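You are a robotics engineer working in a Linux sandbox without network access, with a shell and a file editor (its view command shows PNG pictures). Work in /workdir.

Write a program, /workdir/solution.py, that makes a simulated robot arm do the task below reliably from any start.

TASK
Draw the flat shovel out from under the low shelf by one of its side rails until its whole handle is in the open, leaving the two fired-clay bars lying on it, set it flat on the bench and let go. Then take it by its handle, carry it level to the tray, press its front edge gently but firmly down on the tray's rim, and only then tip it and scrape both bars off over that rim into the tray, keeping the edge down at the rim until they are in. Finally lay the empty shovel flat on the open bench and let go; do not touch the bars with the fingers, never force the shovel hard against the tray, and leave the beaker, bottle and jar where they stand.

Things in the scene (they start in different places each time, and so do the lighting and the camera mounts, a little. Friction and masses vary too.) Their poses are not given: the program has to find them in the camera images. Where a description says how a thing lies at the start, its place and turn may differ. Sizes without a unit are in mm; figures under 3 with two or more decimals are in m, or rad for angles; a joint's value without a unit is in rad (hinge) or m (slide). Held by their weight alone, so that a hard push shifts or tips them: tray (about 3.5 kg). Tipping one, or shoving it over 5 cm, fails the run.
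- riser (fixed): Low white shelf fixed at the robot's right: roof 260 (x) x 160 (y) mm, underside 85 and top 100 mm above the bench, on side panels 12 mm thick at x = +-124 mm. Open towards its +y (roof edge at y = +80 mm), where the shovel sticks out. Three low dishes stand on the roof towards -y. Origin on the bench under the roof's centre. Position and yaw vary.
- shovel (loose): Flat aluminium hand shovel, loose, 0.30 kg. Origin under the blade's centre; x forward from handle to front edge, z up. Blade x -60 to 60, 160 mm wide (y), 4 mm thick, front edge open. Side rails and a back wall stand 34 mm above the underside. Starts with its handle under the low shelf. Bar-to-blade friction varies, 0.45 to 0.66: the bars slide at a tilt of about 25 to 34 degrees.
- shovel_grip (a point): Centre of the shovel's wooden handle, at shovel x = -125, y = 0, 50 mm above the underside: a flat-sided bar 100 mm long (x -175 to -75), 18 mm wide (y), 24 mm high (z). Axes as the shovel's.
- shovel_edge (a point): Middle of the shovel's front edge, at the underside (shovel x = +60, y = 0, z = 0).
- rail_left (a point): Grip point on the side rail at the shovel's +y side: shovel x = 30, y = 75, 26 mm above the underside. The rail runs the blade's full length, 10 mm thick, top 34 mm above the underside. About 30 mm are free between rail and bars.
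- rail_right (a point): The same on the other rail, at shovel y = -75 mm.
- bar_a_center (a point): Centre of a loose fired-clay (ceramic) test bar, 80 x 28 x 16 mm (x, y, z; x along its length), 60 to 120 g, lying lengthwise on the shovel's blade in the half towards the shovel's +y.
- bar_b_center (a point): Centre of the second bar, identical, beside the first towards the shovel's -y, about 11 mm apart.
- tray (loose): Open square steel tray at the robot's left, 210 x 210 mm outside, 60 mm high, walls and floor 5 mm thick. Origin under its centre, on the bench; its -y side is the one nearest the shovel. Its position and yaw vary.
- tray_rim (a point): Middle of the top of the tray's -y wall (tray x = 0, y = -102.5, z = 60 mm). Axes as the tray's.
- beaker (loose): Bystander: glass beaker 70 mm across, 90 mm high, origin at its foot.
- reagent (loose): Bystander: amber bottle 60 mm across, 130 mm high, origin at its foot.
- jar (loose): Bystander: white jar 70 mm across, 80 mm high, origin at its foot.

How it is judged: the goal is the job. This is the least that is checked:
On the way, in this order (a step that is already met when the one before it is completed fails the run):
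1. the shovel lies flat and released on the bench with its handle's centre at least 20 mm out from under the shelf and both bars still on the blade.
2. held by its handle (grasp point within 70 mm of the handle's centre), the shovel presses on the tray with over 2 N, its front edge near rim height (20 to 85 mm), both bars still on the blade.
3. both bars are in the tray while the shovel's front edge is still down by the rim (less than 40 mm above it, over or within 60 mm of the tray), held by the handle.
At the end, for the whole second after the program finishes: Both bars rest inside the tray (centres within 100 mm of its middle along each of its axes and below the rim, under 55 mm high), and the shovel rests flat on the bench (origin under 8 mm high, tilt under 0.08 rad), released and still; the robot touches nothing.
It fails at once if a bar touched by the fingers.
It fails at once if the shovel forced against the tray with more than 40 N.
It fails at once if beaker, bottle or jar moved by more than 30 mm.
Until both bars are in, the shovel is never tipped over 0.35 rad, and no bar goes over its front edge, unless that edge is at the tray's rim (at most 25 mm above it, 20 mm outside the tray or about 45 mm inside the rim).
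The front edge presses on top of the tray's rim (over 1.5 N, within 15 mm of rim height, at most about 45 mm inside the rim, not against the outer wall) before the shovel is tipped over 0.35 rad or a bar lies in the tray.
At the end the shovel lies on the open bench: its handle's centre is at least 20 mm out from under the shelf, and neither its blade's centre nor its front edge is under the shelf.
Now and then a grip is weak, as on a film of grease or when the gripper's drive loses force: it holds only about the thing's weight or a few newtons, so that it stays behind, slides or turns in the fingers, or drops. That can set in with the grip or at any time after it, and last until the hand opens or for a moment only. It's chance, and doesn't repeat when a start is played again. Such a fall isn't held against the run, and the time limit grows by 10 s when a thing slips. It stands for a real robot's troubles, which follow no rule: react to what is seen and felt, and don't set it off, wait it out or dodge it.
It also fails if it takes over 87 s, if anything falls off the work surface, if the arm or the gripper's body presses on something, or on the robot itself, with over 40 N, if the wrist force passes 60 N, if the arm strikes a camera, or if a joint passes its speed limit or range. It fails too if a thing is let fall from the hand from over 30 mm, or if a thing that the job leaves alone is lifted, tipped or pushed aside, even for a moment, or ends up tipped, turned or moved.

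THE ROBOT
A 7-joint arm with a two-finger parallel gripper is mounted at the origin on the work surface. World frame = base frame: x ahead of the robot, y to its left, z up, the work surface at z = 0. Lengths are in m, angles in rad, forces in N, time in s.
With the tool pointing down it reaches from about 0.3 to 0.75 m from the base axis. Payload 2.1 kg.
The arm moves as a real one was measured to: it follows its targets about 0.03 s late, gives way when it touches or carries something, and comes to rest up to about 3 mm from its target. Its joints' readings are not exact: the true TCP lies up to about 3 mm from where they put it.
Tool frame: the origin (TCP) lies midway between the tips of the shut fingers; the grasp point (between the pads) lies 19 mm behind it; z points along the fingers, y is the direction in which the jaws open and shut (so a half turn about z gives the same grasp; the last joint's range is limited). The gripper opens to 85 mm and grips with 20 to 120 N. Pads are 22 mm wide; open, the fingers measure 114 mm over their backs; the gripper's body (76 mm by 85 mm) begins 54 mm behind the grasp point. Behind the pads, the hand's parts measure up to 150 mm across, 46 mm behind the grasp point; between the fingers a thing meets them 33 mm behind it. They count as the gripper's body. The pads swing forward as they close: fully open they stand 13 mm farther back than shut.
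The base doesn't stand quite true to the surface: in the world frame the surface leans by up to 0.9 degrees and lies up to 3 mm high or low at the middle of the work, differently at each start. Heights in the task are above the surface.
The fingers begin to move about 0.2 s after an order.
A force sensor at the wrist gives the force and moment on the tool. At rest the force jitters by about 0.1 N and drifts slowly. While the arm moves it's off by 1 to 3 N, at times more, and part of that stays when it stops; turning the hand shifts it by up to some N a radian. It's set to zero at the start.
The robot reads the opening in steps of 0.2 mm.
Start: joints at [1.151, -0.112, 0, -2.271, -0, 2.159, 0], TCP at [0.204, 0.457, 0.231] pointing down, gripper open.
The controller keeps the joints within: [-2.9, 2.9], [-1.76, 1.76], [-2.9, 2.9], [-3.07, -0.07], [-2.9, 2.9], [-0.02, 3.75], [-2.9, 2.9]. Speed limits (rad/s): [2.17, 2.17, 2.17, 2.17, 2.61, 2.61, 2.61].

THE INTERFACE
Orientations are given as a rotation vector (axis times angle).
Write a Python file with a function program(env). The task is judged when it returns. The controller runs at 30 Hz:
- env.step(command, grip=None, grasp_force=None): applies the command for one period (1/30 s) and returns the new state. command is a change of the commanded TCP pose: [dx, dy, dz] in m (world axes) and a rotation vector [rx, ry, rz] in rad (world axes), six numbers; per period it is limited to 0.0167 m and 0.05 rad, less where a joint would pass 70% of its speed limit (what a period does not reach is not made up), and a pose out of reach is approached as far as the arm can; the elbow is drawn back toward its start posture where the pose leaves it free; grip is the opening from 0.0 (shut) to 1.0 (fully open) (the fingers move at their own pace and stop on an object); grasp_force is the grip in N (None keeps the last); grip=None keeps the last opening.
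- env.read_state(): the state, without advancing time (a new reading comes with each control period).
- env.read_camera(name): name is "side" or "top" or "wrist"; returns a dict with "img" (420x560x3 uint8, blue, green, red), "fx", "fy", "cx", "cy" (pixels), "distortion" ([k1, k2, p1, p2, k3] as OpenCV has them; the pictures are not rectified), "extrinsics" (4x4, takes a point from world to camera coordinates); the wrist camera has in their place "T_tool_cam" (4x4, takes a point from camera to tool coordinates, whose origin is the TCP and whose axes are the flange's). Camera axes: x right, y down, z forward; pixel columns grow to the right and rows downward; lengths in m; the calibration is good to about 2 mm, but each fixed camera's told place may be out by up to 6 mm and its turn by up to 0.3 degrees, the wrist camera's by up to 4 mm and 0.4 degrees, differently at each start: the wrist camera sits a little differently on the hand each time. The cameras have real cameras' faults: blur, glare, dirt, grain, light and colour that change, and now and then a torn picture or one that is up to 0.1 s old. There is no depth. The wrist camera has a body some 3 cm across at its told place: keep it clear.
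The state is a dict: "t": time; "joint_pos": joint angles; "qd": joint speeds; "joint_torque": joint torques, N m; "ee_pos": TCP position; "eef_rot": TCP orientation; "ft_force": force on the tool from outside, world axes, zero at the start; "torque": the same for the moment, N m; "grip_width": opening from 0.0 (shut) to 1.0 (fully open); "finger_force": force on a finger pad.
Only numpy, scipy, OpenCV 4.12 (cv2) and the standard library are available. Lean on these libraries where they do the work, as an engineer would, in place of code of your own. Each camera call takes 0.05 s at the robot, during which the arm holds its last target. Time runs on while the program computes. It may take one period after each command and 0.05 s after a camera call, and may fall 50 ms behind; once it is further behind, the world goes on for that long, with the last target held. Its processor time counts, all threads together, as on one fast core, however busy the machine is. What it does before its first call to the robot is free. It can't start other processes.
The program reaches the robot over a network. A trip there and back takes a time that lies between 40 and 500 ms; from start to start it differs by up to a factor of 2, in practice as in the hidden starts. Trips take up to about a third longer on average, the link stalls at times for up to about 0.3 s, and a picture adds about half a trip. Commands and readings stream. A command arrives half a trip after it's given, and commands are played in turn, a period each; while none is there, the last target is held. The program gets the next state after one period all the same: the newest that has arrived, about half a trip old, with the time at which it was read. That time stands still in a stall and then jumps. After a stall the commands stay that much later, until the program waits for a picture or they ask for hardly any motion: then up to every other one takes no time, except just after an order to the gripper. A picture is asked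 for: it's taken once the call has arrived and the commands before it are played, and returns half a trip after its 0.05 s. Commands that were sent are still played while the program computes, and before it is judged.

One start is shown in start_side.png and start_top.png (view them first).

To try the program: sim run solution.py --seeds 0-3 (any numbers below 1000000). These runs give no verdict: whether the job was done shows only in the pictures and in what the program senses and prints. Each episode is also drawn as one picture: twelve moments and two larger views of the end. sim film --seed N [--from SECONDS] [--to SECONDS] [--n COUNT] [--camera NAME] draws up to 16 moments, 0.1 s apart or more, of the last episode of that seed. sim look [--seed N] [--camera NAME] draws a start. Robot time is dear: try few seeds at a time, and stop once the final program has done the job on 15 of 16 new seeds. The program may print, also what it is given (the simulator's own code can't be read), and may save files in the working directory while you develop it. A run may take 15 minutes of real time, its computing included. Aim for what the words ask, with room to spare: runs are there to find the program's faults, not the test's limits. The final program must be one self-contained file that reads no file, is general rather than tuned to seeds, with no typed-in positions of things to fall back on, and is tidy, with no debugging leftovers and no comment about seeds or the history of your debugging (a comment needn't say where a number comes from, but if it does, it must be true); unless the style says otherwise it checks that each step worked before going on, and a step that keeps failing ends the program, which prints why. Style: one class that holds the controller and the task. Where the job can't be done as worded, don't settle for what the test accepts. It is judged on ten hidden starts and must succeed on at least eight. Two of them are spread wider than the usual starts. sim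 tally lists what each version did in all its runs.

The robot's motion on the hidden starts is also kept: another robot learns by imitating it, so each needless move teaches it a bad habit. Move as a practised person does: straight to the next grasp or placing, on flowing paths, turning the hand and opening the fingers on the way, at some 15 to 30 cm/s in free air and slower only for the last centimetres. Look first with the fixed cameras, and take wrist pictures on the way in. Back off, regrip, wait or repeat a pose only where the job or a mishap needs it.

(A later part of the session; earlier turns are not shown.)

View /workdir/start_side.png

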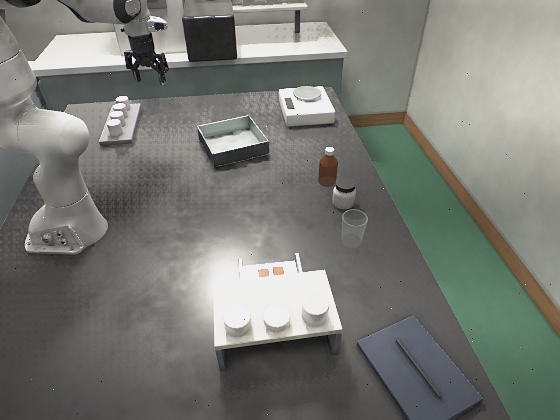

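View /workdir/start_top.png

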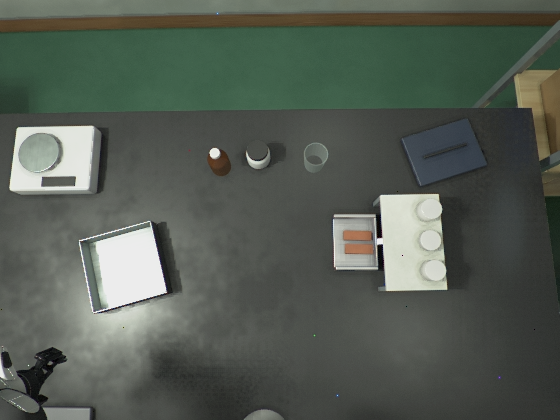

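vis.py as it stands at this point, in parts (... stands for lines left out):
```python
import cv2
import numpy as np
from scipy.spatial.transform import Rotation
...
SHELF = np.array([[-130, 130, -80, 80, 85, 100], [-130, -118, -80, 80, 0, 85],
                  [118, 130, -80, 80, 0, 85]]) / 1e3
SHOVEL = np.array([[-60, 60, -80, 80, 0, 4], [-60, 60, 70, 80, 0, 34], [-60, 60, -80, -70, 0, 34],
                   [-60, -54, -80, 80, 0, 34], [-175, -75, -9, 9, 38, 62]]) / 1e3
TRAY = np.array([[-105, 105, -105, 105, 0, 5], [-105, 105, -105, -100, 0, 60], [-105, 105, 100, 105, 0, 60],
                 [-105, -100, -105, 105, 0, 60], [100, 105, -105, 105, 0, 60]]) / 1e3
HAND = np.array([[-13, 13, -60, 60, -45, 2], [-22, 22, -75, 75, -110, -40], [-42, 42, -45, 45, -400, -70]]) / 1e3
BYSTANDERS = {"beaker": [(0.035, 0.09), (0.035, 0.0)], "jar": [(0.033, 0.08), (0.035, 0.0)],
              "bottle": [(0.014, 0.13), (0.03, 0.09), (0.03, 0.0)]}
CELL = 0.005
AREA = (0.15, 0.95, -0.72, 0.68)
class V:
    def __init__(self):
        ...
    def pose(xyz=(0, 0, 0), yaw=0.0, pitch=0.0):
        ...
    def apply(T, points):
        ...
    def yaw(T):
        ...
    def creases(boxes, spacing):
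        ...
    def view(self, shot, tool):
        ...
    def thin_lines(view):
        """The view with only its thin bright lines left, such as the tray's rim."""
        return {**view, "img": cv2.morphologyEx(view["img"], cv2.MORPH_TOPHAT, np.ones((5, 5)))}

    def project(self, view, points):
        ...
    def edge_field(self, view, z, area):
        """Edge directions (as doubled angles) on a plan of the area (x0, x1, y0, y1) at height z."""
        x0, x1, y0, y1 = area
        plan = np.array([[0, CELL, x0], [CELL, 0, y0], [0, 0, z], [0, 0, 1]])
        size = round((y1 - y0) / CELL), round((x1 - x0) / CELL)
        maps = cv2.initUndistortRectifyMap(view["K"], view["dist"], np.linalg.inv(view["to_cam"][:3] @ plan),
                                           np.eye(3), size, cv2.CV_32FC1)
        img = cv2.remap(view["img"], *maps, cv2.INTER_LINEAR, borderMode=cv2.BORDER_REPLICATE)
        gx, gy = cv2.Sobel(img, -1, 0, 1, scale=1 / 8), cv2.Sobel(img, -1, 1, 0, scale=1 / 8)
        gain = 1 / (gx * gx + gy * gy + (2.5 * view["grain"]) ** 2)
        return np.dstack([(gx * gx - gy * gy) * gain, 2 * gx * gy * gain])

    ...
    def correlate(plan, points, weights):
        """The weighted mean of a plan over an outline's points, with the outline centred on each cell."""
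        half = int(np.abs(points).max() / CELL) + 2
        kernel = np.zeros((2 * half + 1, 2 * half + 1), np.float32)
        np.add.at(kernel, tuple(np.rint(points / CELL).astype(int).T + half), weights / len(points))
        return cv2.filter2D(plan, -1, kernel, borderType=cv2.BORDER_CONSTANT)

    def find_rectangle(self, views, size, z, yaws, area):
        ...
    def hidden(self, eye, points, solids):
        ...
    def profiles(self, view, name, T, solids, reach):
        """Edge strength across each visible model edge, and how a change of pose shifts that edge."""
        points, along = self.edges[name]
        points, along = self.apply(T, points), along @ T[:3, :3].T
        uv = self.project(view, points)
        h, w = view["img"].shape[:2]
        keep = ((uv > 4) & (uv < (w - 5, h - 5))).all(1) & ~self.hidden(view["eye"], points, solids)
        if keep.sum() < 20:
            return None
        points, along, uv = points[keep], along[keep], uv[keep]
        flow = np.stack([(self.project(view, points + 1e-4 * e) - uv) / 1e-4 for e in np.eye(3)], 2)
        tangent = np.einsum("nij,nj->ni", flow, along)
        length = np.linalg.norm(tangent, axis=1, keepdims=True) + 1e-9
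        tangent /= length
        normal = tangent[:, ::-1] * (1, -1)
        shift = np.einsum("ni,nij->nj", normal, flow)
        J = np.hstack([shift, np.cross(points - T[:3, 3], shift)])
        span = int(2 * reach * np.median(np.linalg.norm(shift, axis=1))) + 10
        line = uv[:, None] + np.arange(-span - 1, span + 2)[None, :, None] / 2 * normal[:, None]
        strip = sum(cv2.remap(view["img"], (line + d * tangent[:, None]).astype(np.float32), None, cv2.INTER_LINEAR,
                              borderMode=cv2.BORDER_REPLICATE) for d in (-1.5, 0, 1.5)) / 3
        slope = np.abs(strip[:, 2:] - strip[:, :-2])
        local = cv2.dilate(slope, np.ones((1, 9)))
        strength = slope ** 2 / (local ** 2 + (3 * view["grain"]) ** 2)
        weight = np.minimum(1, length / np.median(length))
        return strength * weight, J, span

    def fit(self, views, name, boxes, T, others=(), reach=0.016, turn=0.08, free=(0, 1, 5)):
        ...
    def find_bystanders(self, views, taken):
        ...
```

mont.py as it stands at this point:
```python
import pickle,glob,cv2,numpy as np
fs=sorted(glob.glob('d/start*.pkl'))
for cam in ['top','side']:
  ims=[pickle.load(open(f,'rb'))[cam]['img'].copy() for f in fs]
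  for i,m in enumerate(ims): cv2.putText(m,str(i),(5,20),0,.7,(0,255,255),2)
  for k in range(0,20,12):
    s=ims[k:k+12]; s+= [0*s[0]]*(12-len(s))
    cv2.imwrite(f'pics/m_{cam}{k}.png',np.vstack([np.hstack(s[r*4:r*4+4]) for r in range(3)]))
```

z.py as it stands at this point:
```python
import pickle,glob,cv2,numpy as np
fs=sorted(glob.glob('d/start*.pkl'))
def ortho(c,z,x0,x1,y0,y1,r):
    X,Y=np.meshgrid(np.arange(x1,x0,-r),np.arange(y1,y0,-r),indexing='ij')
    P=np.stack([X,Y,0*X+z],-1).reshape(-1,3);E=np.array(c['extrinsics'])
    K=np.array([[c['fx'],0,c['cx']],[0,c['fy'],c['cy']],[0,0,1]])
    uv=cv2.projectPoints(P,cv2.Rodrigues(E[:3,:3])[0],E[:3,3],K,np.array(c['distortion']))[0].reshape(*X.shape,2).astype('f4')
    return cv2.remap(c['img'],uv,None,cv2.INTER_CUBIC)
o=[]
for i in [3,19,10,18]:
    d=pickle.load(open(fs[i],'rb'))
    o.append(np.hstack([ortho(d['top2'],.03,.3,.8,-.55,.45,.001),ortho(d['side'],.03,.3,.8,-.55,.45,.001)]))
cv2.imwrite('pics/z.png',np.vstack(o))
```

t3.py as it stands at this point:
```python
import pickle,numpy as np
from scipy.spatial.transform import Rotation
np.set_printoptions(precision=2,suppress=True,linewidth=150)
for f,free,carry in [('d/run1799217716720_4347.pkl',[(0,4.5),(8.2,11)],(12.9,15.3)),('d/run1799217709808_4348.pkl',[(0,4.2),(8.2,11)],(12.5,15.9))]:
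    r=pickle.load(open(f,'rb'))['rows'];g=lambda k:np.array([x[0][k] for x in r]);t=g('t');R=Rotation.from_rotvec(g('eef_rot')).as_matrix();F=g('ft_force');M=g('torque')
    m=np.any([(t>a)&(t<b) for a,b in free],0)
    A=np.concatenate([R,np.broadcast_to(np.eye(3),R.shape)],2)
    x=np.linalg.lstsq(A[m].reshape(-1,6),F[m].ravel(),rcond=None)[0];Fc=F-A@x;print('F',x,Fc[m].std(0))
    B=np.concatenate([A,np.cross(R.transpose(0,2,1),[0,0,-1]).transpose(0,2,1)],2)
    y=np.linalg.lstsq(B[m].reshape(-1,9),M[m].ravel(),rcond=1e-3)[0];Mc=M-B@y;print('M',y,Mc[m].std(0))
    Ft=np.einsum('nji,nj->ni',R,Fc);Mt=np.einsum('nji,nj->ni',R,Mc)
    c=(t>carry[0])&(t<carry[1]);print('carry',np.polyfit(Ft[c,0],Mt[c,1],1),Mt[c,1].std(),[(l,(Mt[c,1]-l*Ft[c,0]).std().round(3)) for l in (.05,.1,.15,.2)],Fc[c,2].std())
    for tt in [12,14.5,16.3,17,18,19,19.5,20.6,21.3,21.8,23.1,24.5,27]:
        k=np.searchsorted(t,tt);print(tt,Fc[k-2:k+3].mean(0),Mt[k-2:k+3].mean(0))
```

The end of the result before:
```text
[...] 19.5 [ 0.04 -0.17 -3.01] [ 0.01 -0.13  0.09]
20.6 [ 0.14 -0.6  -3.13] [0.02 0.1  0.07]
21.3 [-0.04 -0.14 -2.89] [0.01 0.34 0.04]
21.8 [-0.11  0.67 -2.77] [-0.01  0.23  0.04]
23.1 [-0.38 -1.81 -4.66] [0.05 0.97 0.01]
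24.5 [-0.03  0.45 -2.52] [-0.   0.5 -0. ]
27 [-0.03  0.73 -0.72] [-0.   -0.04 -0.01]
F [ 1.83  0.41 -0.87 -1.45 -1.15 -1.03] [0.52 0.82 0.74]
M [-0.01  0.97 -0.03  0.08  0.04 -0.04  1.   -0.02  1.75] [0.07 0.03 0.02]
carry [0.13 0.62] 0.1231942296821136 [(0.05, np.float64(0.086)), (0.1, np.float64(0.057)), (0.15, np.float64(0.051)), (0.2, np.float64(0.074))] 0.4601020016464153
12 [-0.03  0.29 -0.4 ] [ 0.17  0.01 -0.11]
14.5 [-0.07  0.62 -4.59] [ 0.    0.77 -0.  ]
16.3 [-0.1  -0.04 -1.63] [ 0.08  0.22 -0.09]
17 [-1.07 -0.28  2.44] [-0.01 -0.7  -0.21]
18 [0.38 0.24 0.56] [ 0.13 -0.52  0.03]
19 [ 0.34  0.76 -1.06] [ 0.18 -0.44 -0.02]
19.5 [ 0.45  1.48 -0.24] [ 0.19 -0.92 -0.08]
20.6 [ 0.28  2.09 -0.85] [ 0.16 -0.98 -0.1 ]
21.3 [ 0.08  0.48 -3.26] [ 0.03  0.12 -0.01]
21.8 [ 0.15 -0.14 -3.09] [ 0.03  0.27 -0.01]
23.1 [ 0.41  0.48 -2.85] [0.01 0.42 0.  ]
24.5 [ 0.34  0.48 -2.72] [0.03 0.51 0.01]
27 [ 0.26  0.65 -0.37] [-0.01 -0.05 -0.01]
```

```bash
cd /workdir; cat > solution.py <<'E'
"""Draws a shovel out from under a shelf, tips its two bars into a tray and lays it down.

Poses are 4x4 matrices in the world frame. Things are found by fitting the edges of their top
faces to the pictures: first in the fixed cameras, then closely in the wrist camera.
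"""
import cv2
import numpy as np
from scipy.optimize import differential_evolution
from scipy.spatial.transform import Rotation

PERIOD = 1 / 30
STROKE = 0.085

# Each solid is a list of boxes (x0, x1, y0, y1, z0, z1) in its own frame.
SOLIDS = {
    "shelf": np.array([[-130, 130, -80, 80, 85, 100], [-130, -118, -80, 80, 0, 85],
                       [118, 130, -80, 80, 0, 85]]) / 1e3,
    "shovel": np.array([[-60, 60, -80, 80, 0, 4], [-60, 60, 70, 80, 0, 34], [-60, 60, -80, -70, 0, 34],
                        [-60, -56, -80, 80, 0, 34], [-175, -75, -9, 9, 38, 62]]) / 1e3,
    "tray": np.array([[-105, 105, -105, -100, 0, 60], [-105, 105, 100, 105, 0, 60],
                      [-105, -100, -105, 105, 0, 60], [100, 105, -105, 105, 0, 60]]) / 1e3,
}
RIM_HEIGHT = 0.06
BAR_AREA = 0.080 * 0.028
VESSEL_RADIUS = 0.035

# Outlines in the shovel's frame (x, y), for keeping clear of things.
BLADE = np.array([(x, y) for x in np.linspace(-60, 60, 7) for y in np.linspace(-80, 80, 9)
                  if abs(x) == 60 or abs(y) == 80]) / 1e3
HANDLE = np.array([(x, y) for x in np.linspace(-175, -75, 6) for y in (-9, 9)]) / 1e3
HAND_ON_RAIL = np.array([(-10, 30), (-10, 120), (10, 150), (45, 115)]) / 1e3
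HAND_ON_HANDLE = np.array([(-170, 43), (-170, -43), (-140, 70), (-140, -70)]) / 1e3

BENCH = (0.15, 0.95, -0.72, 0.68)   # the part of the bench that is searched (x0, x1, y0, y1)
CELL = 0.005                        # cell size of the plans of the bench
SEEN = 0.35                         # least score of a fit that is believed

LEAN = 0.42          # the hand leans back on the handle, so that its camera sees the whole blade
RAIL_OPENING = 0.030
HANDLE_OPENING = 0.050
OUT = 0.03           # how far the handle's end is drawn clear of the roof
MARGIN = 0.022       # wanted gap between the shovel and other things
OVERLAP = 0.015      # how far the front edge reaches past the middle of the rim
PRESS = 5.0          # force on the rim
TIP = 0.70           # tilt at which the bars have surely slid
TRIES = 4


class ShovelJob:
    """The arm's controller, its sight and the steps of the task."""

    def __init__(self, env):
        self.edges = {name: self.top_edges(boxes, 0.005 if name == "shovel" else 0.01)
                      for name, boxes in SOLIDS.items()}
        down = np.diag([-1.0, 1, -1, 1])
        self.on_rail = self.pose([0.03, 0.075, 0.017]) @ down
        self.grasp_point = self.pose([-0.11, 0, 0.05])
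        self.on_handle = self.grasp_point @ self.pose(pitch=-LEAN) @ down @ self.pose([0, 0, 0.019])

        self.env = env
        self.state = env.read_state()
        self.target = self.tool()
        self.opening = STROKE
        self.squeeze = 0.0               # ordered grip force; 0 while the hand is open
        self.recent = [self.state]
        self.free_air = [self.state]     # readings with nothing in the hand
        self.bias = np.zeros(6)

        self.shelf = self.tray = self.shovel = self.vessels = None
        self.first_sight = {}            # by thing: the shovel as seen by the camera that found that thing
        self.held = None                 # the hand's pose in the shovel's frame
        self.route = None                # flat poses from the shovel's place on the bench to the rim
        self.unloaded = 0.0
        self.weight = 0.0
        self.poured = False

    # ---------------------------------------------------------------- geometry

    @staticmethod
    def pose(xyz=(0, 0, 0), yaw=0.0, pitch=0.0):
        T = np.eye(4)
        T[:3, :3] = Rotation.from_euler("ZY", [yaw, pitch]).as_matrix()
        T[:3, 3] = xyz
        return T

    @staticmethod
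    def apply(T, points):
        return np.asarray(points) @ T[:3, :3].T + T[:3, 3]

    @staticmethod
    def flat(T):
        """A pose as (x, y, yaw)."""
        return np.array([T[0, 3], T[1, 3], np.arctan2(T[1, 0], T[0, 0])])

    @staticmethod
    def tilt(T):
        return np.arccos(np.clip(T[2, 2], -1, 1))

    @staticmethod
    def raised(T, height):
        T = T.copy()
        T[2, 3] += height
        return T

    def standing(self, flat, z, pitch=0.0):
        return self.pose([flat[0], flat[1], z], flat[2], pitch)

    def turned(self, T, pivot, angle):
        """The pose T pitched nose down about a pivot given in its own frame."""
        return T @ pivot @ self.pose(pitch=angle) @ np.linalg.inv(pivot)

    @staticmethod
    def outline(flats, points):
        """World (x, y) of an outline's points for any array of flat poses."""
        c, s = np.cos(flats[..., 2:]), np.sin(flats[..., 2:])
        x, y = points.T
        return np.stack([flats[..., :1] + c * x - s * y, flats[..., 1:2] + s * x + c * y], -1)

    @staticmethod
    def gap(xy, T, box):
        """Least distance of an outline from a box's footprint; negative inside it."""
        local = (xy - T[:2, 3]) @ T[:2, :2]
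        dx, dy = (np.maximum(box[2 * k] - local[..., k], local[..., k] - box[2 * k + 1]) for k in (0, 1))
        return (np.hypot(np.maximum(dx, 0), np.maximum(dy, 0)) + np.minimum(np.maximum(dx, dy), 0)).min(-1)

    def gap_to_tray(self, xy):
        return self.gap(xy, self.tray, (-0.105, 0.105, -0.105, 0.105))

    def gap_to_roof(self, xy):
        return self.gap(xy, self.shelf, SOLIDS["shelf"][0])

    def gap_to_vessels(self, xy):
        return np.min([np.hypot(xy[..., 0] - x, xy[..., 1] - y).min(-1) for x, y in self.vessels], 0) - VESSEL_RADIUS

    def out_from_shelf(self, flats):
        """How far the whole shovel lies in front of the roof's edge."""
        xy = self.outline(flats, np.vstack([BLADE, HANDLE]))
        return ((xy - self.shelf[:2, 3]) @ self.shelf[:2, 1]).min(-1) - SOLIDS["shelf"][0, 3]

    # ------------------------------------------------------------------- sight

    @staticmethod
    def top_edges(boxes, spacing):
        """Points on the free edges of a solid's top faces, and the way into the face from each."""
        def inside(p):
            return ((p[:, None] > boxes[:, ::2]) & (p[:, None] < boxes[:, 1::2])).all(2).any(1)

        points, inward, up = [], [], np.array([0, 0, 2e-4])
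        for x0, x1, y0, y1, _, z in boxes:
            corners = np.array([[x0, y0, z], [x1, y0, z], [x1, y1, z], [x0, y1, z]])
            for a, b in zip(corners, np.roll(corners, -1, 0)):
                length = np.linalg.norm(b - a)
                n = max(1, round(length / spacing))
                p = a + (np.arange(n)[:, None] + 0.5) / n * (b - a)
                into = np.cross([0, 0, 1], (b - a) / length)
                p = p[~inside(p - 2e-4 * into - up) & ~inside(p + 2e-4 * into + up)]
                points += list(p)
                inward += [into] * len(p)
        return np.array(points), np.array(inward)

    def look(self, camera):
        """Takes a picture and returns it with its geometry."""
        shot = self.env.read_camera(camera)
        self.state = self.env.read_state()
        tool = self.tool()
        to_cam = np.linalg.inv(tool @ shot["T_tool_cam"]) if camera == "wrist" else np.array(shot["extrinsics"])
        # Without red, the amber bottle stands out from the bench.
        grey = cv2.GaussianBlur(shot["img"] @ np.float32([0.55, 0.45, 0]), (0, 0), 0.7)
        grain = max(0.4, *(np.median(np.abs(np.diff(g, axis=1))) for g in (grey[::8], grey.T[::8])))
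        y = self.state["grip_width"] * STROKE / 2
        hand = np.array([[-0.013, 0.013, y - 0.004, y + 0.019, -0.06, 0.002],
                         [-0.013, 0.013, -y - 0.019, -y + 0.004, -0.06, 0.002],
                         [-0.019, 0.019, -0.075, 0.075, -0.11, -0.053],
                         [-0.040, 0.040, -0.043, 0.043, -0.40, -0.10]])
        return {"colour": shot["img"], "grey": grey, "grain": 1.5 * float(grain), "hand": (hand, tool),
                "to_cam": to_cam, "eye": np.linalg.inv(to_cam)[:3, 3], "dist": np.array(shot["distortion"], float),
                "K": np.array([[shot["fx"], 0, shot["cx"]], [0, shot["fy"], shot["cy"]], [0, 0, 1]])}

    @staticmethod
    def thin_lines(view):
        """The view with only its thin bright lines left, such as the tray's rim."""
        return {**view, "grey": cv2.morphologyEx(view["grey"], cv2.MORPH_TOPHAT, np.ones((5, 5)))}

    def project(self, view, points):
        p = self.apply(view["to_cam"], points)
        p[:, 2] = np.maximum(p[:, 2], 0.01)
        return cv2.projectPoints(p, np.zeros(3), np.zeros(3), view["K"], view["dist"])[0][:, 0]

    def visible(self, view, points, solids):
        """Which points are in the picture and behind neither the hand nor one of the solids [(boxes, pose)]."""
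        uv = self.project(view, points)
        seen = ((uv > 4) & (uv < np.array(view["grey"].shape[::-1]) - 5)).all(1)
        for boxes, T in [view["hand"], *solids]:
            to_local = np.linalg.inv(T)
            p = self.apply(to_local, points)[:, None]
            ray = self.apply(to_local, view["eye"]) - p + 1e-9
            a, b = (boxes[:, ::2] + 2e-4 - p) / ray, (boxes[:, 1::2] - 2e-4 - p) / ray
            near, far = np.minimum(a, b).max(2), np.maximum(a, b).min(2)
            seen &= ~((near < far) & (far > 0) & (near < 1)).any(1)
        return seen

    @staticmethod
    def edge_field(view, z, area):
        """Edge directions (as doubled angles) on a plan of the area (x0, x1, y0, y1) at height z."""
        x0, x1, y0, y1 = area
        plan = np.array([[0, CELL, x0], [CELL, 0, y0], [0, 0, z], [0, 0, 1]])
        size = round((y1 - y0) / CELL), round((x1 - x0) / CELL)
        maps = cv2.initUndistortRectifyMap(view["K"], view["dist"], np.linalg.inv(view["to_cam"][:3] @ plan),
                                           np.eye(3), size, cv2.CV_32FC1)
        img = cv2.remap(view["grey"], *maps, cv2.INTER_LINEAR, borderValue=np.nan)
        gx, gy = cv2.Sobel(img, -1, 0, 1, scale=1 / 8), cv2.Sobel(img, -1, 1, 0, scale=1 / 8)
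        gain = 1 / (gx * gx + gy * gy + (2.5 * view["grain"]) ** 2)
        return np.nan_to_num(np.dstack([(gx * gx - gy * gy) * gain, 2 * gx * gy * gain]))

    @staticmethod
    def correlate(plan, points, weights):
        """The weighted mean of a plan over an outline's points, with the outline centred on each cell."""
        half = int(np.abs(points).max() / CELL) + 2
        kernel = np.zeros((2 * half + 1, 2 * half + 1), np.float32)
        np.add.at(kernel, tuple(np.rint(points / CELL).astype(int).T + half), weights / len(points))
        return cv2.filter2D(plan, -1, kernel, borderType=cv2.BORDER_CONSTANT)

    def find_rectangle(self, views, size, z, yaw, area):
        """The rough pose of a thing whose outline at height z is a rectangle, turned about as yaw says."""
        field = cv2.GaussianBlur(sum(self.edge_field(v, z, area) for v in views), (0, 0), 1.0)
        s, half = np.linspace(-0.5, 0.5, 60), np.full(60, 0.5)
        sides = np.vstack([np.c_[half, s], np.c_[-half, s], np.c_[s, half], np.c_[s, -half]]) * size
        yaws = yaw + np.linspace(-0.64, 0.64, 17)
        scores = np.array([self.correlate(field @ np.float32([np.cos(2 * a), np.sin(2 * a)]),
                                          self.outline(np.array([0, 0, a]), sides), np.repeat([1, -1], 120))
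                           for a in yaws])
        k, i, j = np.unravel_index(scores.argmax(), scores.shape)
        return self.pose([area[0] + i * CELL, area[2] + j * CELL, 0], yaws[k])

    def find_vessels(self, views):
        """Where the three round bystanders stand."""
        angles = np.linspace(0, 2 * np.pi, 60, endpoint=False)
        circle = (VESSEL_RADIUS - 0.002) * np.c_[np.cos(angles), np.sin(angles)]
        score = 0
        for view, slack in zip(views, (1, 3)):
            for z in (0, 0.085):
                field = self.edge_field(view, z, BENCH)
                match = sum(self.correlate(field[..., k], circle, f(2 * angles))
                            for k, f in enumerate((np.cos, np.sin)))
                score = score + cv2.dilate(match, np.ones((slack, slack)))
        for name, T in (("shelf", self.shelf), ("tray", self.tray), ("shovel", self.shovel)):
            corners = self.apply(T, [[x, y, 0] for b in SOLIDS[name] for x in b[:2] for y in b[2:4]])
            hull = cv2.convexHull(np.int32((corners[:, :2] - BENCH[::2])[:, ::-1] / CELL))
            cv2.fillConvexPoly(score, hull, 0)
            cv2.polylines(score, [hull], True, 0, int(2 * VESSEL_RADIUS / CELL))
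        found = []
        for _ in range(3):
            i, j = np.unravel_index(score.argmax(), score.shape)
            found.append((BENCH[0] + i * CELL, BENCH[2] + j * CELL))
            cv2.circle(score, (int(j), int(i)), int(2 * VESSEL_RADIUS / CELL), 0, -1)
        return np.array(found)

    def profiles(self, view, name, T, reach):
        """Edge strength in half pixels across each visible model edge, and how a change of pose shifts it."""
        points, inward = self.edges[name]
        points, inward = self.apply(T, points), inward @ T[:3, :3].T
        solids = [(SOLIDS[name], T)] + ([(SOLIDS["shelf"], self.shelf)] if name == "shovel" else [])
        seen = self.visible(view, points, solids)
        if seen.sum() < 25:
            return None, None
        points, inward = points[seen], inward[seen]
        uv = self.project(view, points)
        flow = np.stack([(self.project(view, points + 1e-4 * e) - uv) / 1e-4 for e in np.eye(3)], 2)
        along = np.einsum("nij,nj->ni", flow, np.cross(inward, T[:3, 2]))
        along /= np.linalg.norm(along, axis=1, keepdims=True)
        across = along[:, ::-1] * (1, -1)
        across *= np.sign(np.einsum("ni,nij,nj->n", across, flow, inward))[:, None]
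        shift = np.einsum("ni,nij->nj", across, flow)
        span = int(2 * reach * np.median(np.linalg.norm(shift, axis=1))) + 10
        line = uv[:, None] + np.arange(-span - 1, span + 2)[:, None] / 2 * across[:, None]
        strip = np.mean([cv2.remap(view["grey"], np.float32(line + d * along[:, None]), None, cv2.INTER_LINEAR,
                                   borderMode=cv2.BORDER_REPLICATE) for d in (-1.5, 0, 1.5)], 0)
        slope = strip[:, 2:] - strip[:, :-2]
        # Top faces catch the light, so an edge that darkens towards the face counts for little.
        nearby = cv2.dilate(np.abs(slope), np.ones((1, 9)))
        floor = max(3 * view["grain"], 0.25 * np.median(np.abs(slope).max(1)))
        strength = np.where(slope > 0, 1, 0.2) * slope ** 2 / (nearby ** 2 + floor ** 2)
        return strength, np.hstack([shift, np.cross(points - T[:3, 3], shift)])

    def fit(self, view, name, T, reach=0.018, turn=0.08, free=(0, 1, 5)):
        """Fits a solid to a picture, searching within reach and turn of T. Returns the pose and a score (0 to 1).

        free lists what may change: 0 to 2 are shifts along the world's axes, 3 to 5 turns about them.
        """
        free, score = list(free), 0.0
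        for stage, widths in enumerate([(2.5, 2, 2), (2, 1.5, 1.5, 1.2), (1.2, 1, 1, 1)]):
            strength, J = self.profiles(view, name, T, reach + 0.08 * turn if stage == 0 else 0.003)
            if J is None:
                return T, 0.0
            span, change = strength.shape[1] // 2, np.zeros(6)
            if stage == 0:
                shifts = np.linspace(-reach, reach, 2 * round(reach / 0.003) + 1)
                heights = (-0.006, 0, 0.006) if 2 in free else (0,)
                turns = np.linspace(-turn, turn, 2 * round(turn / 0.03) + 1)
                grid = np.stack(np.meshgrid(shifts, shifts, heights, 0, 0, turns), -1).reshape(-1, 6)
                soft = cv2.GaussianBlur(strength[::2], (0, 1), max(1.0, 0.003 * np.median(np.abs(J[:, :2]).max(1))))
                at = np.clip(np.float32(2 * J[::2]) @ np.float32(grid.T) + span + 0.5, 0, 2 * span).astype(int)
                change = grid[np.take_along_axis(soft, at, 1).sum(0).argmax()].copy()
            for width in widths:
                off = np.arange(-span, span + 1) / 2 - (J @ change)[:, None]
                near = strength * np.exp(-0.5 * (off / width) ** 2) / (5 * width)
                A = (J.T * near.sum(1)) @ J + np.diag([1e4] * 3 + [1e2] * 3)
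                change[free] += 1.4 * np.linalg.solve(A[np.ix_(free, free)], (J.T @ (near * off).sum(1))[free])
                score = (strength * (np.abs(off) <= 1.5)).max(1).mean()
            T = T.copy()
            T[:3, :3] = Rotation.from_rotvec(change[3:]).as_matrix() @ T[:3, :3]
            T[:3, 3] += change[:3]
        return T, score

    def count_bars(self, view, T, box):
        """How many bars' worth of clay colour shows within a box (x0, x1, y0, y1, z) in the frame T."""
        step = 0.003
        x, y = np.meshgrid(np.arange(box[0], box[1], step), np.arange(box[2], box[3], step))
        points = self.apply(T, np.c_[x.ravel(), y.ravel(), np.full(x.size, box[4])])
        uv = self.project(view, points)[self.visible(view, points, [])].round().astype(int)
        if not len(uv):
            return 0.0
        blue, _, red = cv2.blur(view["colour"], (3, 3))[uv[:, 1], uv[:, 0]].T.astype(float)
        warmth = red - blue - np.percentile(red - blue, 35)
        return (warmth > max(14, 0.5 * np.percentile(warmth, 97))).sum() * step ** 2 / BAR_AREA

    def bars_on_blade(self, view):
        return self.count_bars(view, self.shovel, (-0.052, 0.056, -0.066, 0.066, 0.012))

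    def bars_in_tray(self, view):
        return self.count_bars(view, self.tray, (-0.098, 0.098, -0.098, 0.098, 0.02))

    # ------------------------------------------------------------------ motion

    def tool(self):
        T = np.eye(4)
        T[:3, :3] = Rotation.from_rotvec(self.state["eef_rot"]).as_matrix()
        T[:3, 3] = self.state["ee_pos"]
        return T

    def width(self):
        return self.state["grip_width"] * STROKE

    def step(self, T=None):
        """One control period, with T as the new target."""
        T = self.target if T is None else T
        command = np.r_[T[:3, 3] - self.target[:3, 3],
                        Rotation.from_matrix(T[:3, :3] @ self.target[:3, :3].T).as_rotvec()]
        self.target = T
        self.state = self.env.step(command, grip=0.0 if self.squeeze else self.opening / STROKE,
                                   grasp_force=self.squeeze or None)
        self.recent = self.recent[-3:] + [self.state]

    def wait(self, seconds, until=None):
        for _ in range(round(seconds / PERIOD)):
            self.step()
            if until and until():
                return True
        return False

    def move(self, legs, held=np.eye(4), blend=0.4, stop=None):
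        """Flows through the legs [(pose, speed)], rounding the corners. Returns False if stop() cuts it short.

        The poses are those of a frame in which the hand sits at held.
        """
        poses = [self.target @ np.linalg.inv(held)] + [T for T, _ in legs]
        turns = Rotation.from_matrix([T[:3, :3] for T in poses])
        keys = np.c_[[T[:3, 3] for T in poses], (turns * turns[0].inv()).as_rotvec()]
        change = np.diff(keys, axis=0)
        lengths = np.maximum(np.linalg.norm(change[:, :3], axis=1), 0.24 * np.linalg.norm(change[:, 3:], axis=1))
        times = np.r_[0, np.cumsum(lengths / [speed for _, speed in legs] + 1e-6)]
        window = np.hanning(round(blend / PERIOD) + 2)[1:-1]
        ticks = np.arange(2 - len(window), np.ceil(times[-1] / PERIOD) + len(window)) * PERIOD
        path = np.array([np.convolve(np.interp(ticks, times, k), window / window.sum(), "valid") for k in keys.T])
        for point in path.T:
            T = np.eye(4)
            T[:3, :3] = (Rotation.from_rotvec(point[3:]) * turns[0]).as_matrix()
            T[:3, 3] = point[:3]
            self.step(T @ held)
            if stop and stop():
                return False
        return True

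    def grip(self, thickness, force):
        """Shuts the fingers. Returns whether they hold a thing of that thickness."""
        self.squeeze = force
        self.wait(1.2, until=lambda: self.width() < thickness + 0.002 and self.state["finger_force"] > 0.7 * force)
        self.wait(0.1)
        return self.holds(thickness)

    def holds(self, thickness):
        return abs(self.width() - thickness + 0.001) < 0.0035 and self.state["finger_force"] > 0.4 * self.squeeze

    def release(self, opening):
        self.squeeze, self.opening, self.held = 0.0, opening, None
        if not self.wait(1.5, until=lambda: self.width() > min(opening, 0.032) - 0.004):
            raise RuntimeError("the fingers do not open")

    # ------------------------------------------------------------------- touch

    @staticmethod
    def bias_terms(states):
        """The force sensor's error is one offset that turns with the hand plus one that does not."""
        R = Rotation.from_rotvec([s["eef_rot"] for s in states]).as_matrix()
        return np.concatenate([R, np.broadcast_to(np.eye(3), R.shape)], 2)

    def learn_bias(self):
        A = self.bias_terms(self.free_air).reshape(-1, 6)
        forces = np.ravel([s["ft_force"] for s in self.free_air])
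        self.bias = np.linalg.solve(A.T @ A + 0.02 * np.eye(6), A.T @ forces)

    def force(self):
        """The outside force on the hand, smoothed over the last few periods."""
        return np.mean([s["ft_force"] for s in self.recent] - self.bias_terms(self.recent) @ self.bias, 0)

    def nose_load(self):
        """The moment about the jaws' axis, taken where the hand's own inertia adds least to it."""
        turns = Rotation.from_rotvec([s["eef_rot"] for s in self.recent]).inv()
        forces = [s["ft_force"] for s in self.recent] - self.bias_terms(self.recent) @ self.bias
        moments = turns.apply([s["torque"] for s in self.recent])
        return np.mean(moments[:, 1] - 0.125 * turns.apply(forces)[:, 0])

    def travel(self, legs, blend=0.5, then_open=None):
        """Moves the empty hand, learning the force sensor's error. Returns False if it meets something.

        then_open is an opening to take once the fingers are above the shovel's rails.
        """
        self.learn_bias()
        rest, fresh = self.force()[2], []

        def touched():
            if then_open and self.target[2, 3] > self.shovel[2, 3] + 0.045:
                self.opening = then_open
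            fresh.append(self.state)
            return self.force()[2] - rest > 7

        arrived = self.move(legs, blend=blend, stop=touched)
        if arrived:
            self.free_air += fresh
            self.learn_bias()
        return arrived

    # ---------------------------------------------------------------- planning

    @staticmethod
    def curve(start, goal, bow, count):
        """Flat poses from start to goal (arrays of them may be given), bowed aside in the middle."""
        s = np.linspace(0, 1, count)[:, None]
        return start + s * (goal - start)[..., None, :] + 4 * s * (1 - s) * bow[..., None, :]

    def plan_draw(self):
        """The shortest slide that brings the whole handle into the open and leaves room to grip it."""
        start = self.flat(self.shovel)

        def shortfall(paths):
            body = self.outline(paths[..., 1:, :], np.vstack([BLADE, HANDLE]))
            hand = self.outline(paths[..., 1:, :], HAND_ON_RAIL)
            next_hand = self.outline(paths[..., -1, :], HAND_ON_HANDLE)
            on_the_way = [self.gap_to_tray(body), self.gap_to_tray(hand), self.gap_to_vessels(body) - 0.008,
                          self.gap_to_roof(hand), *(self.gap(body, self.shelf, b) for b in SOLIDS["shelf"][1:])]
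            at_the_end = [self.out_from_shelf(paths[..., -1, :]) + MARGIN - OUT, self.gap_to_roof(next_hand),
                          self.gap_to_vessels(next_hand) - 0.02,
                          np.hypot(*np.moveaxis(next_hand.mean(-2), -1, 0)) - 0.33]
            return np.maximum(MARGIN - np.concatenate([np.min(on_the_way, 0), np.stack(at_the_end, -1)], -1), 0)

        pulls = np.arange(0.02, 0.17, 0.005)[:, None] * [np.cos(start[2]), np.sin(start[2]), 0]
        straight = self.curve(start, start + pulls, 0 * pulls, 10)
        clear = shortfall(straight).max(-1) == 0
        if clear.any():
            return straight[clear.argmax()]

        def cost(x):
            paths = self.curve(start, start + x.T[..., :3], x.T[..., 3:], 10)
            length = np.linalg.norm(np.diff(paths, axis=-2) * (1, 1, 0.12), axis=-1).sum(-1)
            return length + 500 * (shortfall(paths) ** 2).sum(-1)

        bounds = [(-0.25, 0.1), (-0.05, 0.22), (-0.5, 1.2), (-0.04, 0.04), (-0.04, 0.04), (-0.25, 0.25)]
        best = differential_evolution(cost, bounds, popsize=12, maxiter=70, tol=1e-3, rng=0, polish=False,
                                      vectorized=True, updating="deferred").x
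        path = self.curve(start, start + best[:3], best[3:], 10)
        if shortfall(path)[1:].max() > MARGIN - 0.004:
            raise RuntimeError("there is no room to draw the shovel out")
        return path

    def plan_carry(self):
        """Flat poses from the shovel's place to the rim, bowed and shifted along the rim to miss the vessels."""
        start = self.flat(self.shovel)
        choices = np.array([(aside, bow) for aside in (0, -0.005, -0.01) for bow in np.arange(0, -0.08, -0.01)])
        goals = np.array([self.flat(self.tray @ self.pose([aside, -0.1025 - 0.06 + OVERLAP, 0], np.pi / 2))
                          for aside in choices[:, 0]])
        goals[:, 2] = start[2] + (goals[:, 2] - start[2] + np.pi) % (2 * np.pi) - np.pi
        paths = self.curve(start, goals, choices[:, 1:] * (1, 0, 0), 16)
        gaps = self.gap_to_vessels(self.outline(paths, np.vstack([BLADE, HANDLE, HAND_ON_HANDLE])))
        crowding = np.maximum(MARGIN + 0.008 - gaps, 0).sum(-1)
        return paths[np.argmin(crowding - choices @ (0.5, 0.1))]

    def flight(self, bench):
        """The shovel's poses along the route: just above the bench, and above the rim from shortly before it."""
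        body = self.outline(self.route, np.vstack([BLADE, HANDLE]))
        over_roof = self.gap_to_roof(self.outline(self.route, np.vstack([HANDLE, HAND_ON_HANDLE]))) < 0.012
        room = np.where(over_roof | np.roll(over_roof, -1), 0, self.gap_to_tray(body))
        heights = np.interp(np.minimum.accumulate(room), (0.02, 0.09), (RIM_HEIGHT + 0.022, 0.02))
        poses = [self.standing(flat, bench + z) for flat, z in zip(self.route, heights)]
        # The front edge leads on to the rim; it leads by more where the handle must stay above the roof.
        poses[-1] = self.turned(poses[-1], self.pose([0.06, 0, 0]), 0.16 if over_roof[-1] else 0.05)
        return poses

    # ------------------------------------------------------------------- steps

    def survey(self):
        """Finds everything with the fixed cameras; the side one stands in where the top one is blinded."""
        def locate(views, name, rough):
            fits = [self.fit(view, name, rough) for view in views]
            camera = 0 if fits[0][1] > min(0.5, fits[1][1]) else 1
            return (fits[camera][0] if fits[camera][1] > SEEN else None), camera, fits

        for _ in range(TRIES):
            views = [self.look("top"), self.look("side")]
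            lines = [self.thin_lines(view) for view in views]
            right, left = (BENCH[0], 0.85, BENCH[2], 0.0), (BENCH[0], 0.85, -0.05, 0.62)
            self.shelf, shelf_camera, _ = locate(views, "shelf", self.find_rectangle(views, (0.26, 0.16), 0.1, 0, right))
            self.tray, tray_camera, _ = locate(lines, "tray", self.find_rectangle(lines, (0.205, 0.205), RIM_HEIGHT, 0, left))
            if self.shelf is None or self.tray is None:
                continue
            mouth = self.shelf @ self.pose([0, 0.15, 0], np.pi / 2)
            rough, _ = max((self.fit(view, "shovel", mouth, 0.05, 0.25) for view in views), key=lambda fit: fit[1])
            self.shovel, _, fits = locate(views, "shovel", rough)
            if self.shovel is not None:
                self.first_sight = {name: fits[camera][0] for name, camera in
                                    (("shelf", shelf_camera), ("tray", tray_camera)) if fits[camera][1] > SEEN}
                self.vessels = self.find_vessels(views)
                return
        raise RuntimeError("the fixed cameras do not show the shelf, the tray and the shovel")

    def sight_shovel(self, reach, turn, free=(0, 1, 2, 5)):
        """Corrects the shovel's pose with the wrist camera. Returns the view, or None if it isn't there."""
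        for _ in range(3):
            view = self.look("wrist")
            T, score = self.fit(view, "shovel", self.shovel, reach, turn, free)
            if score > SEEN:
                self.shovel = T
                return view
        return None

    def sight_in_hand(self):
        """Finds how the shovel now lies in the fingers. Returns the view and how far it has turned nose down."""
        view = self.look("wrist")
        expected = self.tool() @ np.linalg.inv(self.held)
        fits = []
        for angle in (0, 0.12, -0.12, 0.24, -0.24, 0.36, 0.48, 0.6):
            fits.append(self.fit(view, "shovel", self.turned(expected, self.grasp_point, angle), 0.009, 0.03, range(6)))
            if fits[0][1] > 0.6:
                break
        T, score = max(fits, key=lambda fit: fit[1])
        self.shovel = T if score > SEEN else expected
        return view, np.arcsin(-(np.linalg.inv(expected) @ self.shovel)[2, 0])

    def search_shovel(self):
        """Looks for a lost shovel from higher up."""
        x, y, yaw = self.flat(self.shovel)
        above = self.raised(self.standing((x, y, yaw), 0) @ self.on_handle, 0.16)
        self.travel([(self.raised(self.target, max(0, 0.14 - self.target[2, 3])), 0.2), (above, 0.25)])
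        self.wait(0.15)
        views = [self.look("wrist"), self.look("top")]
        self.shovel = self.find_rectangle(views, (0.12, 0.16), 0.03, yaw, (x - 0.25, x + 0.25, y - 0.25, y + 0.25))
        if not self.sight_shovel(0.03, 0.1):
            raise RuntimeError("the shovel is not to be seen lying flat on the bench")

    def register(self):
        """Takes the fixed cameras' error out of the scene, by where the wrist camera saw the shovel."""
        for name, seen in self.first_sight.items():
            getattr(self, name)[:3, 3] += self.shovel[:3, 3] - seen[:3, 3]
        if "tray" in self.first_sight:
            self.vessels += self.shovel[:2, 3] - self.first_sight["tray"][:2, 3]
        self.first_sight = {}

    def draw_out(self):
        """Slides the shovel into the open by the rail nearer to the robot and lets go."""
        self.opening = RAIL_OPENING
        hover = self.raised(self.shovel @ self.on_rail, 0.075)
        rise = [(self.raised(self.target, hover[2, 3] - self.target[2, 3]), 0.2)] if self.target[2, 3] < 0.08 else []
        self.travel(rise + [(hover, 0.3)], blend=0.6)
        self.wait(0.1)
        if not self.sight_shovel(*((0.021, 0.09) if self.first_sight else (0.045, 0.24))):
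            self.search_shovel()
            return "the shovel was not where it was expected"
        self.register()
        path, bench = self.plan_draw(), self.shovel[2, 3]

        rail = self.shovel @ self.on_rail
        if not self.travel([(self.raised(rail, 0.03), 0.16), (rail, 0.06)], blend=0.3):
            return "the fingers met something above the rail"
        if not self.grip(0.010, 60):
            self.release(RAIL_OPENING)
            return "the grip on the rail did not take"
        rest = self.force()
        drawn = self.move([(self.standing(flat, bench), 0.15) for flat in path[1:]], self.on_rail, 0.5,
                          lambda: not self.holds(0.010) or np.linalg.norm(self.force() - rest) > 15)
        left_behind = 0.05 if self.width() < 0.006 else 0.0
        self.shovel = self.standing(self.flat(self.tool() @ np.linalg.inv(self.on_rail)), bench)
        self.shovel = self.shovel @ self.pose([-left_behind, 0, 0])
        self.release(RAIL_OPENING)
        if not drawn:
            return "the rail slipped from the fingers or the shovel was blocked"
        if not self.sight_shovel(0.042, 0.09, (0, 1, 5)):
            self.search_shovel()
        if not self.in_the_open():
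            return "the handle is still too near the shelf"
        return None

    def in_the_open(self):
        return self.out_from_shelf(self.flat(self.shovel)) > OUT / 2

    def take_handle(self):
        """Grips the handle and notes how the shovel sits in the hand."""
        grasp = self.shovel @ self.on_handle
        before = grasp @ self.pose([0, 0, -0.058])
        legs = [(before, 0.25), (grasp @ self.pose([0, 0, -0.035]), 0.15), (grasp, 0.08)]
        if self.target[2, 3] < before[2, 3] - 0.02:
            legs.insert(0, (self.raised(self.target, before[2, 3] - self.target[2, 3]), 0.2))
        if not self.travel(legs, blend=0.4, then_open=HANDLE_OPENING):
            self.back_off()
            return "the fingers met something above the handle"
        self.squeeze = 120
        self.wait(0.2)
        self.unloaded = self.nose_load()
        if not self.grip(0.018, 120):
            self.back_off()
            return "the grip on the handle did not take"
        self.shovel = self.tool() @ np.linalg.inv(self.on_handle)
        self.shovel = self.standing(self.flat(self.shovel), self.shovel[2, 3])
        view = self.sight_shovel(0.012, 0.03)
        self.held = np.linalg.inv(self.shovel) @ self.target
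        if not self.poured and not (view and self.bars_on_blade(view) > 1.4):
            if all(self.bars_on_blade(self.look(camera)) < 1.4 for camera in ("top", "wrist") * 2):
                self.back_off()
                raise RuntimeError("the two bars are no longer on the blade, and the fingers may not touch them")
        return None

    def back_off(self):
        """Lets go of the handle, draws the hand back and finds the shovel again."""
        self.release(HANDLE_OPENING)
        self.travel([(self.target @ self.pose([0, 0, -0.07]), 0.2)], blend=0.35)
        self.wait(0.1)
        if not self.sight_shovel(0.03, 0.15):
            self.search_shovel()

    def carry(self):
        """Carries the shovel level until its front edge is above the rim, and lowers it on to the rim."""
        bench, self.route = self.shovel[2, 3], self.plan_carry()
        self.bench = bench
        poses, loads = self.flight(bench), []

        def slipped():
            if (self.tool() @ np.linalg.inv(self.held))[2, 3] < bench + 0.014:
                return not self.holds(0.018)
            loads.append(-self.force()[2])
            return not self.holds(0.018) or self.nose_load() - self.unloaded < 0.3

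        legs = [(poses[0], 0.12)] + [(T, 0.18) for T in poses[1:-1]] + [(poses[-1], 0.1)]
        if not self.move(legs, self.held, 0.5, slipped) and not self.rests_on_rim():
            self.put_down(loose=True)
            return "the shovel slipped while it was carried"
        self.weight = np.clip(np.median(loads), 3.5, 6)

        hanging = self.force()[2]
        lowest = self.raised(poses[-1], -0.022 - 0.016)
        if self.move([(lowest, 0.03)], self.held, 0.25, lambda: self.force()[2] - hanging > 2.5 or self.width() < 0.01):
            if not self.rests_on_rim():
                self.put_down()
                return "the front edge missed the rim"
        if not self.wait(1.0, until=lambda: self.lean_on_rim(hanging) > 0.7 * PRESS) and not self.rests_on_rim():
            self.put_down()
            return "the front edge does not press on the rim"
        return None

    def rests_on_rim(self):
        """Whether the shovel, though it has turned in the fingers, is still held and lies on the rim."""
        if self.width() < 0.01:
            return False
        _, angle = self.sight_in_hand()
        _, y, z = self.apply(np.linalg.inv(self.tray) @ self.shovel, [0.06, 0, 0])
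        return abs(angle) > 0.04 and y > -0.1 and abs(z - RIM_HEIGHT) < 0.015

    def lean_on_rim(self, hanging):
        """Lowers or raises the hand a little towards the wanted press. Returns the press."""
        press = self.force()[2] - hanging
        self.step(self.raised(self.target, np.clip(8e-5 * (press - PRESS), -3e-4, 6e-4)))
        return press

    def pour(self):
        """Tips the shovel about the rim, keeping it pressed there, and scrapes it back from under the bars."""
        contact = self.pose([0.06 - OVERLAP, 0, 0])
        start = self.target @ np.linalg.inv(self.held)
        first = self.tilt(start)
        angle, sink, back = 0.0, 0.0, 0.0
        for tip in (TIP, TIP + 0.12, TIP + 0.24):
            seconds = 0.5 + (tip - first - angle) / 0.4
            ease = (1 - np.cos(np.linspace(0, np.pi, round(seconds / PERIOD)))) / 2
            scrape = np.linspace(back, 0.006, 12)
            angles = np.r_[angle + ease * (tip - first - angle), np.full(len(scrape), tip - first)]
            for angle, back in zip(angles, np.r_[np.full(len(ease), back), scrape]):
                # The bars' weight leaves the hand as they slide off.
                load = np.interp(first + angle, (0.45, 0.65), (self.weight, 3.0))
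                sink = np.clip(sink + np.clip(6e-5 * (self.force()[2] + load - PRESS), -3e-4, 6e-4), -0.008, 0.02)
                T = self.turned(start, contact, angle) @ self.pose([-back, 0, 0])
                self.step(self.raised(T, sink) @ self.held)
                if self.width() < 0.01:
                    self.back_off()
                    return "the shovel fell from the hand at the rim"
            view, _ = self.sight_in_hand()
            if self.bars_on_blade(view) < 0.15:
                self.poured = True
                return None
        self.put_down()
        return "the bars stay on the blade"

    def put_down(self, loose=False):
        """Takes the shovel back along its route to the first free place, lays it flat and lets go."""
        here = self.tool() @ np.linalg.inv(self.held)
        last = np.linalg.norm((self.route - self.flat(here)) * (1, 1, 0.1), axis=1).argmin()
        body = self.outline(self.route[:last + 1], np.vstack([BLADE, HANDLE, HAND_ON_HANDLE]))
        free = ((self.gap_to_tray(body) > 0.045) & (self.gap_to_vessels(body) > MARGIN)
                & (self.out_from_shelf(self.route[:last + 1]) > OUT))
        place = max(np.flatnonzero(free), default=0)
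        self.shovel = self.standing(self.route[place], self.bench)
        if self.width() > 0.01:
            legs = [(T, 0.18) for T in self.flight(self.bench)[place:last + (not loose)][::-1]]
            self.move(legs + [(self.raised(self.shovel, 0.012), 0.15)], self.held, 0.4,
                      lambda: self.width() < 0.01 or self.force()[2] > 6)
        if self.width() > 0.01:
            # A shovel that has turned in the fingers swings level again in a light grip.
            for limit in (1.5, 12):
                self.move([(self.raised(self.shovel, -0.008), 0.04)], self.held, 0.2, lambda: self.force()[2] > limit)
                if (self.tool() @ np.linalg.inv(self.held))[2, 3] < self.bench + 0.008:
                    break
                self.squeeze = 20
        self.back_off()

    def deliver(self):
        if not self.in_the_open():
            return self.draw_out() or self.deliver()
        return self.take_handle() or self.carry() or self.pour()

    def check_result(self):
        if not self.in_the_open():
            raise RuntimeError("the shovel has come to lie too near the shelf")
        if all(self.bars_in_tray(self.look("top")) < 1.3 for _ in range(3)):
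            raise RuntimeError("the top camera does not show both bars in the tray")

    def persist(self, step):
        """Runs a step until it works. A step returns None when it has worked, or else what went wrong."""
        for _ in range(TRIES):
            trouble = step()
            if trouble is None:
                return
            print(f"{self.state['t']:.1f} s: {trouble}")
        raise RuntimeError(f"{trouble}, after {TRIES} tries")

    def run(self):
        try:
            self.survey()
            self.persist(self.draw_out)
            self.persist(self.deliver)
            self.put_down()
            self.check_result()
            print("Done: both bars are in the tray and the shovel lies on the open bench.")
        except RuntimeError as reason:
            print(f"Stopped: {reason}.")


def program(env):
    ShovelJob(env).run()
E
cat > t4.py <<'E'
import pickle,glob,time,sys
from solution import *
cv2.setNumThreads(1)
class E:
    def __init__(s,d): s.d=d;s.n=0
    def read_state(s): return s.d['s']
    def read_camera(s,n):
        s.n+=n=='top'; return s.d['top2' if n=='top' and s.n>1 else n]
ims=[]
for i,f in enumerate(sorted(glob.glob('d/start*.pkl'))):
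    d=pickle.load(open(f,'rb'));j=ShovelJob(E(d));of=j.fit;sc=[]
    def fit(*a,**k):
        r=of(*a,**k);sc.append('%.2f'%r[1]);return r
    j.fit=fit;t=time.process_time();j.survey();t1=time.process_time();p=j.plan_draw();t2=time.process_time()
    f3=lambda T:np.round(j.flat(T)*[1e3,1e3,57.3]).astype(int)
    v=j.look('top')
    print(i,'%.2f %.2f'%(t1-t,t2-t1),*sc,f3(j.shelf),f3(j.tray),f3(j.shovel),np.round((p[-1]-p[0])*[1e3,1e3,57.3]),'bars %.2f %.2f'%(j.bars_on_blade(v),j.bars_in_tray(v)))
    j.shovel=j.standing(p[-1],0);j.route=j.plan_carry()
    im=cv2.resize(d['top']['img'],None,fx=2,fy=2)
    for fl,c in [(q,(0,0,255)) for q in p[3::3]]+[(q,(255,0,0)) for q in j.route[5::5]]:
        for P in (BLADE,HANDLE):
            xy=j.outline(fl,P);u=j.project(v,np.c_[xy,0*xy[:,0]]);cv2.polylines(im,[cv2.convexHull(np.int32(u*2))],True,c,1)
    for u in j.project(v,np.c_[j.vessels,np.zeros(3)]): cv2.circle(im,tuple(np.int32(u*2)),24,(0,255,0),1)
    ims.append(im[240:660,200:900])
cv2.imwrite('pics/z.png',np.vstack([np.hstack(ims[r*4:r*4+4]) for r in range(5)]))
# wrist
j0=j
for f,ks in [('d/run1799217716720_4347.pkl',0),('d/run1799217709808_4348.pkl',1)]:
    d=pickle.load(open(f,'rb'));sh=d['shots']
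    j=ShovelJob(E({'s':sh[0][2],'top':sh[0][1],'top2':sh[0][1],'side':sh[1][1]}));j.survey();S=j.shovel
    for k in [2,3,4,5,8,9]:
        j.env=E({'s':sh[k][2],'wrist':sh[k][1]});v=j.look('wrist')
        G=S@j.pose([.135,0,0]) if k==5 else S if k<5 else j.tool()@np.linalg.inv(j.on_handle)
        for reach,turn in [(.021,.09),(.045,.24)]:
            T,q=j.fit(v,'shovel',G,reach,turn,(0,1,2,5));j.shovel=T;print(k,np.round(T[:3,3]*1e3,1),'%.1f q %.2f bars %.2f'%(j.flat(T)[2]*57.3,q,j.bars_on_blade(v)),end=' | ')
        print('off %.2f'%j.fit(v,'shovel',G@j.pose([.04,.04,0]),.012,.03,(0,1,2,5))[1])
E
export OMP_NUM_THREADS=1 OPENBLAS_NUM_THREADS=1; python3 t4.py
```

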